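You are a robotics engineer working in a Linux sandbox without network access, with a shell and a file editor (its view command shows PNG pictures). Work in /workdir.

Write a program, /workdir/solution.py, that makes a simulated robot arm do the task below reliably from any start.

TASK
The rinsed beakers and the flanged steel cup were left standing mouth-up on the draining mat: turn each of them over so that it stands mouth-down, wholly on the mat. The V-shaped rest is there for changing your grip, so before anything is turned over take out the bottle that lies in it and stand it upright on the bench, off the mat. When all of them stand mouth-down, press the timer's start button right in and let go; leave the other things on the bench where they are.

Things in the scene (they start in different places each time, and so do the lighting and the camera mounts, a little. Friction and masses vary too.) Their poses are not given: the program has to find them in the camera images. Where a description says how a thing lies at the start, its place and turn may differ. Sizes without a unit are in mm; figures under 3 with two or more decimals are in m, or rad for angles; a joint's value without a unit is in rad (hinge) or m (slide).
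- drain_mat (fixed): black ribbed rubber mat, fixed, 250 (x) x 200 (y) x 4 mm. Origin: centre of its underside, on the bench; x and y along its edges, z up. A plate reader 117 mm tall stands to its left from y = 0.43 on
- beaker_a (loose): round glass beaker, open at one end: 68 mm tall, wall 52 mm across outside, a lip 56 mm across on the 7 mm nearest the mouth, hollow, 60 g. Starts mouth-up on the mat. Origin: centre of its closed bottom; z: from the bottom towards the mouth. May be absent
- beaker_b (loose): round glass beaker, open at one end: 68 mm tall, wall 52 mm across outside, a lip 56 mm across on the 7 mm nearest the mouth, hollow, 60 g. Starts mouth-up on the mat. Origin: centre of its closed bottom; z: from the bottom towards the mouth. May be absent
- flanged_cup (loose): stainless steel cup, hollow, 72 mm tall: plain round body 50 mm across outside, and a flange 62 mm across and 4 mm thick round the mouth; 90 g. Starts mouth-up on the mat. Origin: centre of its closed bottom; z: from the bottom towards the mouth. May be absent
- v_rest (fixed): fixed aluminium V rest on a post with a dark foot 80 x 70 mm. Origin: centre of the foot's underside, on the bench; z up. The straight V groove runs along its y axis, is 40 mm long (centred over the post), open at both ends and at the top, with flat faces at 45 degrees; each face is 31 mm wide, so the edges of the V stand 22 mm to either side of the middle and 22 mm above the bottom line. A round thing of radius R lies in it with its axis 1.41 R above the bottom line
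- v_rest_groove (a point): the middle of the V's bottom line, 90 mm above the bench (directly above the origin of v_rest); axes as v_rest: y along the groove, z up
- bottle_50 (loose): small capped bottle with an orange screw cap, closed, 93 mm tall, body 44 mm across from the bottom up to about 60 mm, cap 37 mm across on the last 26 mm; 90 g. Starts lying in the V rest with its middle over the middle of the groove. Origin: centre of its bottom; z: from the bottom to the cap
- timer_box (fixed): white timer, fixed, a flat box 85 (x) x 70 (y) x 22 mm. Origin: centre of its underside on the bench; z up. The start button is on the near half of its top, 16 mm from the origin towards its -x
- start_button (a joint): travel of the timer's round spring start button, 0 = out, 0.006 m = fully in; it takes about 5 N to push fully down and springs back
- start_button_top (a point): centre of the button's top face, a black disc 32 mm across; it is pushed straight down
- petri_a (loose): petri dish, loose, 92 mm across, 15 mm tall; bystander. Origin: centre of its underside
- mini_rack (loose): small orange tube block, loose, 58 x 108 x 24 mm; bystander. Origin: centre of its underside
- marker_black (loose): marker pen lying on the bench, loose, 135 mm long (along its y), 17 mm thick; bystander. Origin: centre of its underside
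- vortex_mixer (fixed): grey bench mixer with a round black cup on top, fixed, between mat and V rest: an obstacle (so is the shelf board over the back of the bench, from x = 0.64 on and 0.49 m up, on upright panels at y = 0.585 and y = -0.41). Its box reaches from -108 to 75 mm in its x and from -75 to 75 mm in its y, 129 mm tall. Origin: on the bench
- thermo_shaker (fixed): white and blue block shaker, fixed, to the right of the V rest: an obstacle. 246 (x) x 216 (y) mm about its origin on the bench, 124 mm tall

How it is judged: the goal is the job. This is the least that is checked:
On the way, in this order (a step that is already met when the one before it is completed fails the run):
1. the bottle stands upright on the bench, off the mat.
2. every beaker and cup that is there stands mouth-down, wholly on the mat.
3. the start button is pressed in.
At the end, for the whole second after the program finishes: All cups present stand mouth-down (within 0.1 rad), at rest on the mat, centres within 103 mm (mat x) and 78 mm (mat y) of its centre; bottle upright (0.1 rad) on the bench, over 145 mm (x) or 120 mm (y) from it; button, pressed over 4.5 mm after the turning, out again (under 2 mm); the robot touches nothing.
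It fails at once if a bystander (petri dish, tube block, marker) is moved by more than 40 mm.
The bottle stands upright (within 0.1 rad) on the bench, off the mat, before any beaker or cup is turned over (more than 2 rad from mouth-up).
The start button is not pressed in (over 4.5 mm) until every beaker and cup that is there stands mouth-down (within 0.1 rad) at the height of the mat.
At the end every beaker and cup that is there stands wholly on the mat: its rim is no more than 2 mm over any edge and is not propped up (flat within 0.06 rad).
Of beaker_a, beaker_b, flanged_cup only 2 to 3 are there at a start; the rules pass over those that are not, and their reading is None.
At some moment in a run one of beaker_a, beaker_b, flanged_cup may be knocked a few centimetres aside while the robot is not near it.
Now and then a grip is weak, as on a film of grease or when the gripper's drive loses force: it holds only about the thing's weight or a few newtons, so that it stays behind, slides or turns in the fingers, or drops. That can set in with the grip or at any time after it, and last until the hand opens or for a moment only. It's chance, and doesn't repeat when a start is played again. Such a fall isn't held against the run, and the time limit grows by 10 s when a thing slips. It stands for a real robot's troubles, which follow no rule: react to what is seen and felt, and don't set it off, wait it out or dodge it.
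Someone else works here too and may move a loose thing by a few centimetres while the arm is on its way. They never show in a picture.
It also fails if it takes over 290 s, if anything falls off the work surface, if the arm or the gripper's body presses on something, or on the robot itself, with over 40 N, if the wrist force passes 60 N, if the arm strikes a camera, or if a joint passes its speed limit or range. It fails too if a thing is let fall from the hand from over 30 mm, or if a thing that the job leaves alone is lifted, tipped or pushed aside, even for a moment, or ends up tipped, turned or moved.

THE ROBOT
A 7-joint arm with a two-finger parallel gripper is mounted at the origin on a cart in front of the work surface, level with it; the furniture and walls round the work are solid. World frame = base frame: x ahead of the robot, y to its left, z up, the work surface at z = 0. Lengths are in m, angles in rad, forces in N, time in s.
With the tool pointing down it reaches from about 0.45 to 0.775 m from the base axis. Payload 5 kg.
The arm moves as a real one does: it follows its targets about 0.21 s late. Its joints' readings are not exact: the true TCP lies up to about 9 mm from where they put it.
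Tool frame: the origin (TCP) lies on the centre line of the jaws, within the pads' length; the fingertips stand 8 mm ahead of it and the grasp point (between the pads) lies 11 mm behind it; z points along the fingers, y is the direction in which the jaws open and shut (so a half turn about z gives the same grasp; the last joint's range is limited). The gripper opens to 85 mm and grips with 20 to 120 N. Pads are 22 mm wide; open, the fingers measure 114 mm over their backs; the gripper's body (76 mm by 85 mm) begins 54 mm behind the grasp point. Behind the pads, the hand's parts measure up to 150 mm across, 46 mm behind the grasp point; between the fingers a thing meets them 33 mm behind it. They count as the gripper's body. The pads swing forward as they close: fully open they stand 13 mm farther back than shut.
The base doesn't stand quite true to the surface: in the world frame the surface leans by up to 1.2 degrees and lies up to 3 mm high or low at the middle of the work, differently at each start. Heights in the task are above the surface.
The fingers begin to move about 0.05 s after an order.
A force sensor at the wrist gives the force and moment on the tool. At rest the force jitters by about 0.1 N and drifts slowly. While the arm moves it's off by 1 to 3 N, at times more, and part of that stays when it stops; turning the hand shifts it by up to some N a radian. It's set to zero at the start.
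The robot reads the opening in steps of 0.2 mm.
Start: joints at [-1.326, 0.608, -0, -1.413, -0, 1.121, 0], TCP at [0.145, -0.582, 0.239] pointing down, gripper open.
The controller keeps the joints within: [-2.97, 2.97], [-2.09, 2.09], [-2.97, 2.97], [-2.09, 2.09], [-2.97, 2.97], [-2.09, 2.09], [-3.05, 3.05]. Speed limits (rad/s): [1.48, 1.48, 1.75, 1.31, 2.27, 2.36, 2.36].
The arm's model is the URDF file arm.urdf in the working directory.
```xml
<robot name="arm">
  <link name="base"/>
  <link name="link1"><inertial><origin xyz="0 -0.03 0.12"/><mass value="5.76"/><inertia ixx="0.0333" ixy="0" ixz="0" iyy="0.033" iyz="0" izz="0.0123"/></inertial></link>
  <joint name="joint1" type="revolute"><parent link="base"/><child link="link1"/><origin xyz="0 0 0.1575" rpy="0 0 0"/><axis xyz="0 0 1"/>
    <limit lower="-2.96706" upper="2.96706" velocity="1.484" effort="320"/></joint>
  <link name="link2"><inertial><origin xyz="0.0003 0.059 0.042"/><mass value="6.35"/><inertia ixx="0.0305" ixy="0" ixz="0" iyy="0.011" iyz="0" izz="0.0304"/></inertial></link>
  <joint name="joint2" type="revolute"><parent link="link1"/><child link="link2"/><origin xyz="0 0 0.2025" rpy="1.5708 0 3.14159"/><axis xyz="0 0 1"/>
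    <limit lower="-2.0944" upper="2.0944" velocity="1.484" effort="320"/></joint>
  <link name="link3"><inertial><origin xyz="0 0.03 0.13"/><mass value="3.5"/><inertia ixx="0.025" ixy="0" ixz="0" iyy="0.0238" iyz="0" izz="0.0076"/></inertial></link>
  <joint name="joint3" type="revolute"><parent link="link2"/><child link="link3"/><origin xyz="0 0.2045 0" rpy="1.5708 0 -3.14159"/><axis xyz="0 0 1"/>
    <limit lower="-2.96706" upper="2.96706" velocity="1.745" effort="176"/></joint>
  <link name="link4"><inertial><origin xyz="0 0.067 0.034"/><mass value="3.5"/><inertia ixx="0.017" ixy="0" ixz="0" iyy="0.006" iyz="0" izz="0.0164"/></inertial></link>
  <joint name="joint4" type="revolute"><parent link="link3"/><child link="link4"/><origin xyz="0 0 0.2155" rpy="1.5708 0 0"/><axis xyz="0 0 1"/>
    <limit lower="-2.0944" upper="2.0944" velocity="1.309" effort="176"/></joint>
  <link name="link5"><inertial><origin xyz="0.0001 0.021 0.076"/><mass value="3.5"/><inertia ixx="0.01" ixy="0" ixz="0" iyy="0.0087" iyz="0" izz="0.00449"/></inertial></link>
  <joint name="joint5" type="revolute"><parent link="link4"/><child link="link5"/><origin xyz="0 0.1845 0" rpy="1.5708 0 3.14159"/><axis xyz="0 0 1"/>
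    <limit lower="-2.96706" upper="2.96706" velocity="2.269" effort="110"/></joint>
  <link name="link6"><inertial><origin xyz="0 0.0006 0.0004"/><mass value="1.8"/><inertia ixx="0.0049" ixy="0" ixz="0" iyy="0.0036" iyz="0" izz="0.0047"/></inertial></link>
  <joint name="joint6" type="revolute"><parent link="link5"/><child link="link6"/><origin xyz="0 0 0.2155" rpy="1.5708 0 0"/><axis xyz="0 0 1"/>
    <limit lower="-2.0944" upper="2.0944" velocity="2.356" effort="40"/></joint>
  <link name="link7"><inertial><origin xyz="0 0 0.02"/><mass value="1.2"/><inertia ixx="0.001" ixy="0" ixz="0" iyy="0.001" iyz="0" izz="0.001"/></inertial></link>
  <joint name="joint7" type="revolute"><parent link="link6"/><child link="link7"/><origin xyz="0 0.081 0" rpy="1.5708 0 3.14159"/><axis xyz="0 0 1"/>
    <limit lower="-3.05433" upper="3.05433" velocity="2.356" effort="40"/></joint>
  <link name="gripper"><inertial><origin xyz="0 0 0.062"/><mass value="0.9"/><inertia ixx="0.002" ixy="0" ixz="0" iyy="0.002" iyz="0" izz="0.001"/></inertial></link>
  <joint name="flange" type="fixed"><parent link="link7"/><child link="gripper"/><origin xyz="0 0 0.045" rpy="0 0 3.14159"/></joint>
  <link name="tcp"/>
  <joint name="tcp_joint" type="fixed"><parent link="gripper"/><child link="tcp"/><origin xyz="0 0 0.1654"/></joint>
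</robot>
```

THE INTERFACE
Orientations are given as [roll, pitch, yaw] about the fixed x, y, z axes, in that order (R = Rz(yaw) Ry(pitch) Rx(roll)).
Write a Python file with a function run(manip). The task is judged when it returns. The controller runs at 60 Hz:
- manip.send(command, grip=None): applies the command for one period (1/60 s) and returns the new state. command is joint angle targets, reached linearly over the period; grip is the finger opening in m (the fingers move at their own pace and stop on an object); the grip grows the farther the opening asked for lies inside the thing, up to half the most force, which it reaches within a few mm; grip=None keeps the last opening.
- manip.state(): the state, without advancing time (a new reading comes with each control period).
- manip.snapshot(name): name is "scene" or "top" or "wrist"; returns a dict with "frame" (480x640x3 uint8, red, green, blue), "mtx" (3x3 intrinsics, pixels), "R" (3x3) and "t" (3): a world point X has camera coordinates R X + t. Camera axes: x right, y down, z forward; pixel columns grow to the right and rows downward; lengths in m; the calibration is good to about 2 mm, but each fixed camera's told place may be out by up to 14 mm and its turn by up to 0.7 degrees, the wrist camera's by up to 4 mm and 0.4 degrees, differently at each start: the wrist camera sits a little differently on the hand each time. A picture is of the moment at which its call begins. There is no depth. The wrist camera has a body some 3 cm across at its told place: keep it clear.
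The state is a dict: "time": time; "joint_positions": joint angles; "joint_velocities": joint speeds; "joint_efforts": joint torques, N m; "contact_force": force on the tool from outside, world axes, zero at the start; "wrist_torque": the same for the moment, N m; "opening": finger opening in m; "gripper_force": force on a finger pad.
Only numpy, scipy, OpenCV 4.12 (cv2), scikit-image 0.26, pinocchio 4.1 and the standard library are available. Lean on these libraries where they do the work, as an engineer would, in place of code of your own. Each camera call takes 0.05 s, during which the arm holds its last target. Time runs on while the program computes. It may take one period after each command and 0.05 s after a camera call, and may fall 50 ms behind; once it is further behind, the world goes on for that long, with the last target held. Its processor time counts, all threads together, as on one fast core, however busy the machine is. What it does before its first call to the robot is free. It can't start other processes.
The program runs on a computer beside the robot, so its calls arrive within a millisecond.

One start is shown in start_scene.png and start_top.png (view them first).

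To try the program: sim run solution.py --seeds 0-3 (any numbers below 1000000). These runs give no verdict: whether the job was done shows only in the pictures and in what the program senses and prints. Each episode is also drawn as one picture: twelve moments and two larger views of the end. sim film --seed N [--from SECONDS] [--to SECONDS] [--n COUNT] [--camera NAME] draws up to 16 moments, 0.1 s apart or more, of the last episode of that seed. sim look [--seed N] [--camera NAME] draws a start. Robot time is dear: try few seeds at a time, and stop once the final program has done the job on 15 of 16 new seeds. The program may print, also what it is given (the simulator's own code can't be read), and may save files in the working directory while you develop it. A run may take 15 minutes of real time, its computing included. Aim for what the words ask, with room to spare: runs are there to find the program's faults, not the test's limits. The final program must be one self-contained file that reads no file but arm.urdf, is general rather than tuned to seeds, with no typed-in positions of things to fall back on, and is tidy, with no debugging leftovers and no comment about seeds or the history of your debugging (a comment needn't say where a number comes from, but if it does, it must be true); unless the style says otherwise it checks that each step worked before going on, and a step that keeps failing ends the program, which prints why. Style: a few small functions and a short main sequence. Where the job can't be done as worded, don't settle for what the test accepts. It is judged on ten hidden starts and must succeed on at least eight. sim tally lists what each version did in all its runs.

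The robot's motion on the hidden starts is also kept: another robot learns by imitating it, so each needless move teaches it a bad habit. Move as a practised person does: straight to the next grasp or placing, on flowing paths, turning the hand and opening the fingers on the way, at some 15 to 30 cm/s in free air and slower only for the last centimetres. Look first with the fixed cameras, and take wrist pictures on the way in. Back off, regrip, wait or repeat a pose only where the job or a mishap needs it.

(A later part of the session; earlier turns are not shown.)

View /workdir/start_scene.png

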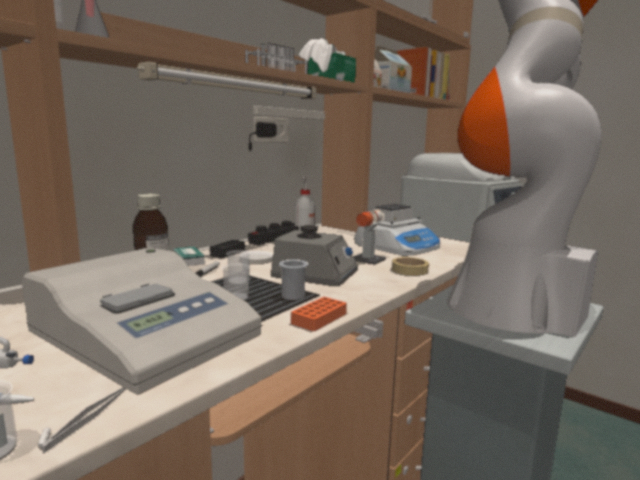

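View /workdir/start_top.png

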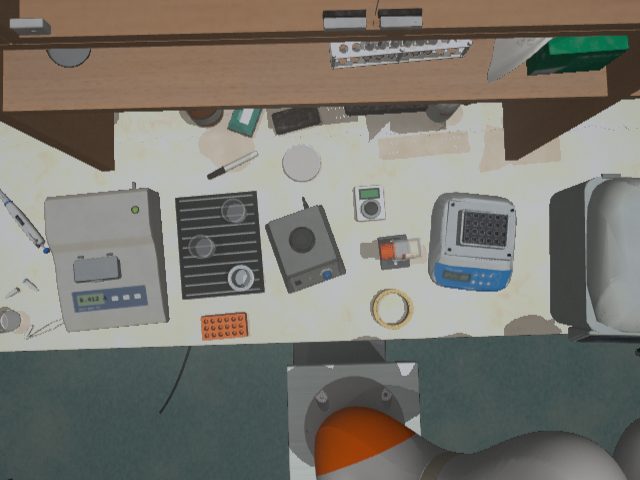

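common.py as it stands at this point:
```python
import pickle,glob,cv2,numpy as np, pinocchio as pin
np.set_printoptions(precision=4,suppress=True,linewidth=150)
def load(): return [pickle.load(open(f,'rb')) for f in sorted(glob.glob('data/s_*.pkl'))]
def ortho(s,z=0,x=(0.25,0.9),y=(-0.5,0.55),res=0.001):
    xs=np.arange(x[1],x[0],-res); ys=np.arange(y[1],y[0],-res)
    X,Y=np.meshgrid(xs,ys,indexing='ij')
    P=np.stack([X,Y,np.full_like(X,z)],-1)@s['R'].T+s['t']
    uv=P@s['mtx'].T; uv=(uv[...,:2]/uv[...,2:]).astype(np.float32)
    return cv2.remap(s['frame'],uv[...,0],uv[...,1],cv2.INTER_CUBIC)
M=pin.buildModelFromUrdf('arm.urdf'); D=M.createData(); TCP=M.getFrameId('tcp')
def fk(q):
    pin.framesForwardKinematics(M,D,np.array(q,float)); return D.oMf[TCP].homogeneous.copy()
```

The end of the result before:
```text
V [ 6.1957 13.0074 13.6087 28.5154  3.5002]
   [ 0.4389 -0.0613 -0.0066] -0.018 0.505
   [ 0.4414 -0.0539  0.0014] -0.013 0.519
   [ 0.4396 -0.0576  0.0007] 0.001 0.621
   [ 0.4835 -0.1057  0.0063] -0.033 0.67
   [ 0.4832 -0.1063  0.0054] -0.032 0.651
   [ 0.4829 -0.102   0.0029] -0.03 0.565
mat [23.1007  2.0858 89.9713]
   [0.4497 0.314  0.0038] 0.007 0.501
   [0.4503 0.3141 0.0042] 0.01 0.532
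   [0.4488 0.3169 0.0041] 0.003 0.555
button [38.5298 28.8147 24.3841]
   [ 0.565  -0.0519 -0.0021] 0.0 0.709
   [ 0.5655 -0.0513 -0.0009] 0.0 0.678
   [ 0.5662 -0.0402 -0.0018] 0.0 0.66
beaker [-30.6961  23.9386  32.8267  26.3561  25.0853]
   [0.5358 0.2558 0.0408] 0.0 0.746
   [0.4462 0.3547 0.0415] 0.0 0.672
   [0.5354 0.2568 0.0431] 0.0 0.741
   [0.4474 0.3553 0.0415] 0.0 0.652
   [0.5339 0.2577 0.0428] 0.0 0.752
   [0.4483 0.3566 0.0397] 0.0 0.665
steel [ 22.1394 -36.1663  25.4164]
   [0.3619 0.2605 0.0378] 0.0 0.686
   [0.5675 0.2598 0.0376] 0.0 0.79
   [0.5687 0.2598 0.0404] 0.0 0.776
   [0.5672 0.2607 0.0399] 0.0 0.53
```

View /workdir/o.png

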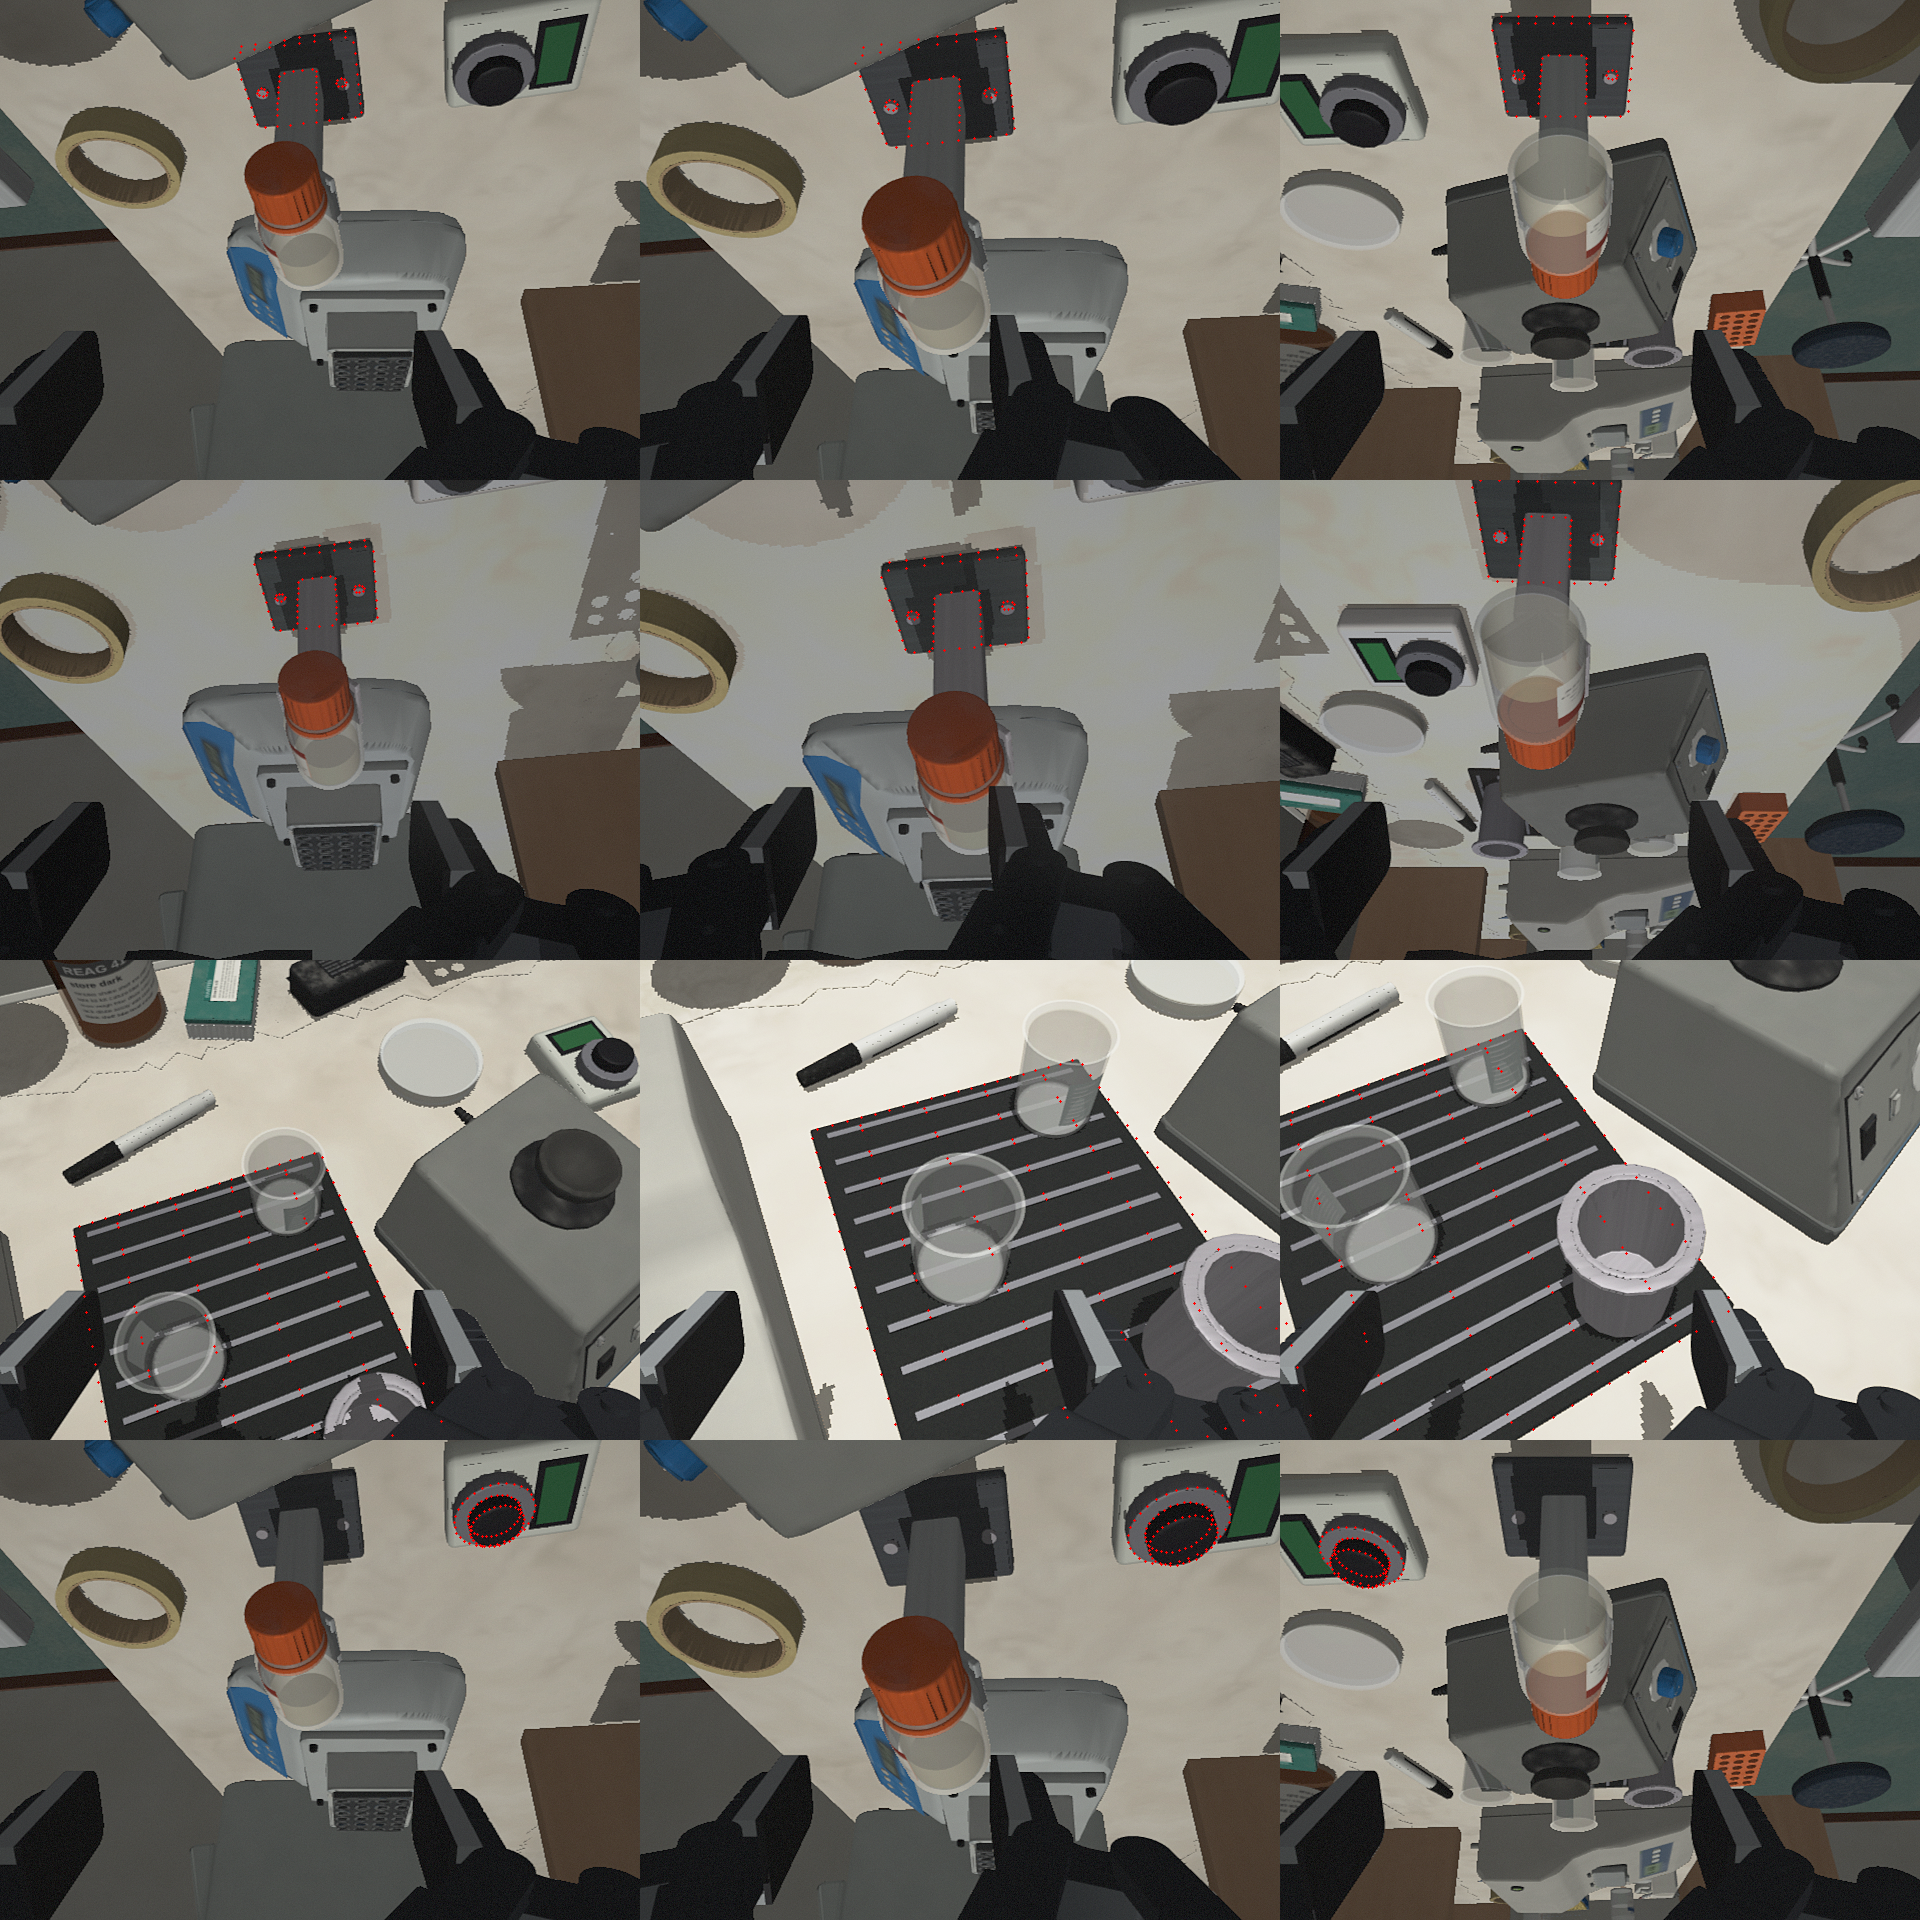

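```bash
cd /workdir; cat > solution.py <<'E'
"""Stand the bottle on the bench, turn the cups mouth-down on the mat, press the timer's button.

Things are found by matching their outlines to the edges in a picture: first with the top
camera, then with the wrist camera on the way in. A cup is turned in two quarter turns: it is
taken slantwise from its mouth end and laid in the V rest, then taken from its closed end and
stood on the mat. The bottle needs only the second of these. Units are m, rad, N and s.
"""
from dataclasses import dataclass
from itertools import product

import cv2
import numpy as np
import pinocchio as pin
from scipy.interpolate import BSpline
from scipy.optimize import differential_evolution
from scipy.spatial.transform import Rotation
from scipy.stats import qmc

cv2.setNumThreads(1)
X, Y, Z = np.eye(3)
norm, inv = np.linalg.norm, np.linalg.inv


class Mishap(Exception):
    """A step did not work; it may be tried again."""


def unit(v):
    return v / norm(v, axis=-1, keepdims=True)


def pose(place=(0, 0, 0), turn=(0, 0, 0)):
    T = np.eye(4)
    T[:3, :3], T[:3, 3] = pin.exp3(np.array(turn, float)), place
    return T


def moved(T, by):
    T = T.copy()
    T[..., :3, 3] += by
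    return T


def lying(place, axis):
    """Pose with z along the axis and x upwards."""
    y = unit(np.cross(axis, Z))
    return np.r_[np.c_[np.cross(y, axis), y, axis, place], [[0, 0, 0, 1]]]


# ---------------------------------------------------------------------------------- things
# An outline is an array of rows (point, tangent), in the frame of its thing.

def line(a, b, n=8):
    a, b = np.array(a), np.array(b)
    return np.c_[a + np.outer((np.arange(n) + 0.5) / n, b - a), np.tile(unit(b - a), (n, 1))]


def ring(z, r, n=32, x=0):
    c, s = np.cos(np.arange(n) * 2 * np.pi / n), np.sin(np.arange(n) * 2 * np.pi / n)
    return np.c_[x + r * c, r * s, np.full(n, z), -s, c, 0 * c]


def rectangle(x, y, z, n=8):
    corners = [(x, y, z), (-x, y, z), (-x, -y, z), (x, -y, z)]
    return np.vstack([line(corners[i - 1], corners[i], n) for i in range(4)])


@dataclass
class Round:
    """A cup or bottle. Origin: its middle; z points to the end that has to finish on top."""
    name: str
    height: float
    width: float        # where it is gripped
    body: float         # radius it lies on in the V
    radius: float       # at its widest
    rings: list         # (z, radius, end it is wholly seen from (0: both), on the outside?)
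    walls: list         # (from z, to z, radius)

    @property
    def box(self):
        return 0, 0, self.radius, self.height / 2

    def outline(self, eye):
        side, parts = unit(eye * [1, 1, 0]), []
        for z, r, end, outside in self.rings:
            o = ring(z, r)
            parts.append(o if (eye[2] - z) * end >= 0 else o[(o[:, :3] @ side > 0) & outside])
        for (z0, z1, r), sign in product(self.walls, (-1, 1)):
            c = min(1, r / norm(eye[:2]))
            edge = r * (c * side + sign * np.sqrt(1 - c * c) * np.cross(Z, side))
            parts.append(line(edge + z0 * Z, edge + z1 * Z))
        return np.vstack(parts)


@dataclass
class Rigid:
    """A fixed thing. Its box is (half x, half y, rounding, half z) about its origin."""
    name: str
    box: tuple
    edges: list = ()

    def outline(self, eye):
        return np.vstack(self.edges)


@dataclass(eq=False)
class Thing:
    shape: Round | Rigid
    pose: np.ndarray

    @property
    def place(self):
        return self.pose[:3, 3]


BEAKER = Round("beaker", 0.068, 0.052, 0.026, 0.028,
               [(-0.0335, 0.028, 0, True), (-0.033, 0.0263, 0, False), (0.0307, 0.024, 0, False)],
               [(-0.026, 0.030, 0.0257)])
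STEEL = Round("steel cup", 0.072, 0.050, 0.025, 0.031,
              [(-0.035, 0.031, -1, True), (-0.036, 0.0222, -1, False), (0.036, 0.025, 1, True)],
              [(-0.015, 0.034, 0.025)])
BOTTLE = Round("bottle", 0.093, 0.037, 0.022, 0.022,
               [(0.0465, 0.017, 1, True), (0.021, 0.0185, 1, True)],
               [(0.026, 0.044, 0.0178), (-0.042, 0.010, 0.022)])
MAT = Rigid("mat", (0.125, 0.1, 0, 0.004), [rectangle(0.125, 0.1, 0.004, 20)] + [
    line((x, -0.09, 0.005), (x, 0.09, 0.005), 3)
    for x in np.add.outer(0.023 * np.arange(-5, 6), [-0.002, 0.002]).ravel()])
REST = Rigid("V rest", (0.026, 0.02, 0, 0.112), [rectangle(0.04, 0.035, 0.006)] + [
    ring(0.007, 0.0035, 8, x) for x in (-0.0285, 0.0285)])
TIMER = Rigid("timer", (0.043, 0.035, 0, 0.022), [
    rectangle(0.0425, 0.035, 0.018), ring(0.038, 0.016, x=-0.016), ring(0.029, 0.0244, x=-0.016)])
MIXER = Rigid("mixer", (0.092, 0.075, 0, 0.129), [
    rectangle(0.088, 0.075, 0.005, 12), ring(0.11, 0.03, 24, x=0.0165)])
SHAKER = Rigid("shaker", (0.123, 0.108, 0, 0.124), [rectangle(0.115, 0.1, 0.05, 16)])
BENCH = Rigid("bench", (1, 2, 0, 0))
PADS = Rigid("open pads", (), [edge for s in (-1, 1) for edge in (
    line((0.0105, s * 0.0438, -0.0114), (0.0105, s * 0.0438, -0.044), 12),
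    line((0.0105, s * 0.0487, -0.0114), (0.0105, s * 0.0487, -0.019), 4),
    line((0.0105, s * 0.0415, -0.0114), (0.0105, s * 0.0487, -0.0114)),
    line((0.0105, s * 0.0415, -0.0114), (-0.01, s * 0.0415, -0.0114)),
    line((-0.01, s * 0.0415, -0.0114), (-0.01, s * 0.0415, -0.036)))])
GROOVE, BUTTON = 0.09, np.array([-0.016, 0, 0.038])
WORK = np.array([[0.26, -0.41], [0.73, 0.45]])      # corners of the part of the bench in use
KEEP_OUT = [Thing(Rigid(name, (*(np.subtract(hi, lo)[:2] / 2), 0, (hi[2] - lo[2]) / 2)),
                  pose(np.add(lo, hi) / 2)) for name, lo, hi in (
    ("shelf", (0.64, -1, 0.49), (1, 1, 1)),
    ("left panel", (0.64, 0.575, 0), (1, 1, 1)),
    ("right panel", (0.64, -1, 0), (1, -0.40, 1)),
    ("plate reader", (0.24, 0.44, -1), (0.64, 1, 0.117)),
    ("back of the bench", (0.75, -1, 0), (1, 1, 0.25)),
    ("right end of the bench", (0.24, -1, 0), (1, -0.45, 0.30)))]


# ---------------------------------------------------------------------------------- seeing
BINS = 8                                             # edge directions told apart
SAMPLES = qmc.Sobol(4, rng=0).random(2048) * 2 - 1


class View:
    """A picture, with the distance from each pixel to the nearest edge of each direction."""

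    def __init__(self, shot, correction):
        self.frame = shot["frame"]
        self.eye = correction - shot["R"].T @ shot["t"]
        self.lens = shot["mtx"] @ shot["R"]
        smooth = cv2.GaussianBlur(self.frame, (0, 0), 1.0)
        dx, dy = cv2.spatialGradient(cv2.cvtColor(smooth, cv2.COLOR_RGB2GRAY)) if False else (
            cv2.Sobel(smooth, cv2.CV_16S, 1, 0), cv2.Sobel(smooth, cv2.CV_16S, 0, 1))
        v, u = np.nonzero(cv2.Canny(dx, dy, 12, 24, L2gradient=True))
        doubled = np.angle(((dx[v, u] + 1j * dy[v, u]) ** 2).sum(1))
        blank = np.ones((BINS, 480, 640), np.uint8)
        for k in range(BINS):
            along = np.cos(doubled - 2 * np.pi * k / BINS) < -0.77
            blank[k, v[along], u[along]] = 0
        self.gaps = np.vstack([cv2.distanceTransform(b, cv2.DIST_L2, 3) for b in blank])

    def pixels(self, points):
        h = (points - self.eye) @ self.lens.T
        return (h[..., :2] / h[..., 2:]).astype(np.float32)

    def blobs(self, mask, z, least, most=np.inf):
        """Middles, at height z, of the mask's patches in the work area; the largest first."""
        _, _, stats, middles = cv2.connectedComponentsWithStats(mask.astype(np.uint8))
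        order = [i for i in np.argsort(-stats[:, 4]) if i and least < stats[i, 4] < most]
        rays = np.c_[middles[order], np.ones(len(order))] @ inv(self.lens).T
        points = self.eye + rays * (z - self.eye[2]) / rays[:, 2:]
        return [p for p in points if (p[:2] > WORK[0]).all() and (p[:2] < WORK[1]).all()]

    def scorer(self, shape, guess, spans):
        """Function that rates, from 0 to 1, poses given as shares of the spans off the guess."""
        R, origin = guess[:3, :3], guess[:3, 3]
        outline = shape.outline((self.eye - origin) @ R)
        points, tangents = outline[:, :3] @ R.T, outline[:, 3:] @ R.T
        d = self.pixels(origin + points + 0.002 * tangents) - self.pixels(origin + points)
        rows = 480 * (np.round(np.arctan2(d[:, 1], d[:, 0]) * BINS / np.pi) % BINS)

        def score(shares, slack):
            step = shares @ spans
            turned = points @ Rotation.from_rotvec(-step[:, 3:]).as_matrix()
            u, v = self.pixels(turned + (origin + step[:, :3])[:, None]).transpose(2, 0, 1)
            gap = cv2.remap(self.gaps, u, v + rows, cv2.INTER_LINEAR)
            return (((u > 1) & (u < 638) & (v > 1) & (v < 478)) * slack / (slack + gap)).mean(1)
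        return score

    def fit(self, shape, guesses, spans, tries=512):
        """Score and pose of the shape's best match within the spans of any of the guesses."""
        samples = SAMPLES[:tries, :len(spans)]
        scorers = [self.scorer(shape, guess, spans) for guess in guesses]
        rough = np.array([score(samples, 3.0) for score in scorers])
        i = rough.max(1).argmax()
        best = differential_evolution(
            lambda shares: -scorers[i](shares.T, 1.5), [(-1, 1)] * len(spans), maxiter=25, tol=0,
            init=samples[np.argsort(-rough[i])[:32]], recombination=0.9, polish=False,
            vectorized=True, updating="deferred", rng=0)
        step, guess = best.x @ spans, guesses[i]
        return -best.fun, pose(guess[:3, 3] + step[:3], step[3:]) @ moved(guess, -guess[:3, 3])


def spans(x, y, z, turn=0, axes=np.eye(3)):
    """Search range for View.fit: along each of the axes, and about the last of them."""
    rows = np.r_[np.c_[axes.T * [[x], [y], [z]], np.zeros((3, 3))], [[0, 0, 0, *(turn * axes[:, 2])]]]
    return rows[rows.any(1)]


def survey(top):
    """Mat, V rest, timer, mixer, shaker, bottle and cups, as the top camera sees them."""
    hue, saturation, value = cv2.split(cv2.cvtColor(top.frame, cv2.COLOR_RGB2HSV))
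    ribless = cv2.morphologyEx(value, cv2.MORPH_OPEN, np.ones((5, 5)))
    bright = np.percentile(value[120:330, 130:520], 85)

    def find(shape, places, turns, reach):
        guesses = [pose(p * [1, 1, 0], a * Z) for p in places for a in turns]
        if not guesses:
            raise Mishap(f"the top camera does not show the {shape.name}")
        score, T = top.fit(shape, guesses, spans(reach, reach, 0, 0.15), 1024)
        print(shape.name, round(score, 2), len(places), end="; ")
        return Thing(shape, T)

    mat = find(MAT, top.blobs(ribless < 0.36 * bright, 0, 3500)[:1], [0], 0.025)
    caps = top.blobs((hue < 16) & (saturation > 110) & (value > 0.4 * bright), GROOVE + 0.04, 60, 400)
    if not caps:
        raise Mishap("the top camera does not show the bottle")
    rests = [pose(caps[0] * [1, 1, 0], a * Z) @ pose(-0.033 * Y) for a in np.arange(0, 6.28, 0.26)]
    loaded = Rigid("V rest and bottle", (), [rectangle(0.04, 0.035, 0.006, 10)] + [
        line((s * r, y0, 0.121), (s * r, y1, 0.121)) for s in (-1, 1)
        for r, y0, y1 in ((0.018, 0.02, 0.046), (0.022, -0.044, 0.01))] + [
        line((-0.015, y, 0.125), (0.015, y, 0.125)) for y in (-0.0465, 0.02, 0.0465)])
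    score, T = top.fit(loaded, rests, spans(0.008, 0.008, 0, 0.15), 128)
    print("rest", round(score, 2), len(caps), end="; ")
    rest = Thing(REST, T)
    bottle = Thing(BOTTLE, in_rest(rest, BOTTLE, 1))
    displays = top.blobs((abs(hue - 66.0) < 12) & (saturation > 45), 0.022, 40, 300)
    timer = find(TIMER, [p - 0.025 * X for p in displays], [-0.25, 0, 0.25], 0.015)
    solid = cv2.morphologyEx(255 - value, cv2.MORPH_OPEN, cv2.getStructuringElement(cv2.MORPH_ELLIPSE, (15, 15)))
    cups = [p for p in top.blobs(255 - solid < 0.36 * bright, 0.12, 150, 900) if rest.place[1] < p[1] < mat.place[1]]
    mixer = find(MIXER, [p - 0.0165 * X for p in cups], [-0.25, 0, 0.25], 0.012)
    panels = top.blobs((abs(hue - 105.0) < 10) & (saturation > 90), 0.06, 400)[:1]
    shaker = find(SHAKER, [p + 0.085 * X for p in panels], [0], 0.025)
    inside = np.zeros_like(value)
    corners = rectangle(0.119, 0.094, 0)[:, :3] @ mat.pose[:3, :3].T + mat.place
    cv2.fillConvexPoly(inside, cv2.convexHull(top.pixels(corners).astype(np.int32)), 1)
    cups = []
    for p in top.blobs((ribless * inside) > np.median(ribless[inside > 0]) + 0.13 * bright, 0.04, 120):
        fits = [(*top.fit(s, [pose(p, np.pi * X)], spans(0.012, 0.012, 0), 128), s) for s in (BEAKER, STEEL)]
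        print([round(f[0], 2) for f in fits], end=" ")
        _, T, shape = max(fits, key=lambda f: f[0])
        cups.append(Thing(shape, T))
    return mat, rest, timer, mixer, shaker, bottle, cups


def in_rest(rest, shape, way):
    """Pose of a round thing that lies in the V with its z along (1) or against (-1) the V's y."""
    return lying(rest.place + (GROOVE + np.sqrt(2) * shape.body) * Z, way * rest.pose[:3, 1])
E
cat > dev.py <<'E'
import cv2, numpy as np
def draw(view,shape,T,im,col=(0,0,255),k=1,off=(0,0)):
    o=shape.outline((view.eye-T[:3,3])@T[:3,:3])
    for u in view.pixels(o[:,:3]@T[:3,:3].T+T[:3,3]):
        if np.isfinite(u).all() and abs(u).max()<5000: cv2.circle(im,tuple(np.round((u-off+.5)*k-.5).astype(int).tolist()),1,col,-1)
def sheet(ims,n,f):
    ims=list(ims)
    while len(ims)%n: ims.append(0*ims[0])
    cv2.imwrite(f,np.vstack([np.hstack(ims[i:i+n]) for i in range(0,len(ims),n)]))
E
cat > t_top.py <<'E'
from common import load
from dev import *
from solution import *
import time,sys
ims=[]
for d in load()[int(sys.argv[1]):int(sys.argv[2])]:
    t=time.process_time()
    v=View(d['top'],np.zeros(3))
    im=cv2.resize(v.frame[150:320,160:530,::-1],None,fx=1.8,fy=1.8,interpolation=cv2.INTER_CUBIC)
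    try:
        r=survey(v)
        for th in [*r[:-1],*r[-1]]: draw(v,th.shape,th.pose,im,(0,255,0) if th.shape is STEEL else (0,0,255),1.8,(160,150))
        print(round(time.process_time()-t,2),r[1].place.round(3),round(np.arctan2(r[1].pose[1,0],r[1].pose[0,0]),2))
    except Mishap as e: print(e)
    ims.append(im)
sheet(ims,3,'o.png')
E
OMP_NUM_THREADS=1 python t_top.py 0 20 | sed 's/np.float64//g'
```

View /workdir/o.png

```text
mat 0.75 1; rest 0.7 1; timer 0.77 1; mixer 0.75 2; shaker 0.63 1; [(0.65), (0.64)] [(0.63), (0.57)] 0.46 [ 0.47  -0.108  0.   ] 0.28
mat 0.78 1; rest 0.7 1; timer 0.73 1; mixer 0.77 2; shaker 0.6 1; [(0.65), (0.7)] [(0.71), (0.64)] 0.34 [ 0.444 -0.05   0.   ] -0.06
mat 0.76 1; rest 0.69 1; timer 0.74 1; mixer 0.75 1; shaker 0.62 1; [(0.69), (0.64)] [(0.65), (0.63)] 0.37 [ 0.546 -0.104  0.   ] 0.24
mat 0.79 1; rest 0.66 1; timer 0.75 1; mixer 0.81 1; shaker 0.63 1; [(0.66), (0.68)] [(0.64), (0.59)] [(0.61), (0.58)] 0.41 [ 0.437 -0.06   0.   ] -0.01
mat 0.73 1; rest 0.7 2; timer 0.76 1; mixer 0.8 1; shaker 0.61 1; [(0.62), (0.67)] [(0.67), (0.61)] [(0.65), (0.64)] 0.35 [ 0.469 -0.092  0.   ] -0.04
mat 0.79 1; rest 0.69 1; timer 0.77 1; mixer 0.77 1; shaker 0.61 1; [(0.62), (0.56)] [(0.61), (0.66)] [(0.65), (0.63)] 0.35 [ 0.532 -0.107  0.   ] 0.28
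mat 0.78 1; rest 0.67 1; timer 0.74 1; the top camera does not show the mixer
mat 0.77 1; rest 0.74 1; timer 0.75 1; mixer 0.76 2; shaker 0.64 1; [(0.67), (0.69)] [(0.6), (0.55)] [(0.66), (0.63)] 0.36 [ 0.507 -0.104  0.   ] -0.51
mat 0.79 1; rest 0.7 1; timer 0.74 1; mixer 0.74 1; shaker 0.63 1; [(0.66), (0.72)] [(0.63), (0.63)] 0.38 [ 0.48  -0.119  0.   ] -0.37
mat 0.77 1; rest 0.78 1; timer 0.69 1; mixer 0.75 1; shaker 0.63 1; [(0.58), (0.58)] [(0.63), (0.66)] [(0.69), (0.61)] 0.43 [ 0.484 -0.056  0.   ] 0.47
mat 0.74 1; rest 0.68 1; timer 0.69 1; mixer 0.77 4; shaker 0.64 1; [(0.62), (0.67)] [(0.64), (0.62)] [(0.69), (0.65)] 0.35 [ 0.419 -0.061  0.   ] 0.19
mat 0.8 1; rest 0.69 1; timer 0.75 1; mixer 0.44 1; shaker 0.62 1; [(0.65), (0.63)] [(0.68), (0.64)] 0.24 [ 0.538 -0.121  0.   ] -0.15
mat 0.79 1; rest 0.73 1; timer 0.73 1; mixer 0.78 1; shaker 0.64 1; [(0.69), (0.61)] [(0.65), (0.61)] 0.21 [ 0.424 -0.071  0.   ] 0.38
mat 0.76 1; rest 0.67 1; timer 0.71 1; the top camera does not show the mixer
mat 0.77 1; rest 0.71 1; timer 0.77 1; mixer 0.77 2; shaker 0.64 1; [(0.69), (0.74)] [(0.69), (0.63)] [(0.66), (0.62)] 0.27 [ 0.536 -0.107  0.   ] -0.03
mat 0.77 1; rest 0.72 1; timer 0.75 1; the top camera does not show the mixer
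mat 0.78 1; rest 0.69 1; timer 0.77 1; mixer 0.74 1; shaker 0.63 1; [(0.65), (0.69)] [(0.73), (0.65)] [(0.67), (0.64)] 0.28 [ 0.425 -0.056  0.   ] 0.18
mat 0.8 1; rest 0.69 2; timer 0.72 1; the top camera does not show the mixer
mat 0.76 1; rest 0.72 1; timer 0.74 1; mixer 0.76 2; shaker 0.62 1; [(0.61), (0.66)] [(0.68), (0.6)] [(0.66), (0.61)] 0.36 [ 0.497 -0.034  0.   ] 0.41
mat 0.78 1; rest 0.69 1; timer 0.73 1; the top camera does not show the mixer
```

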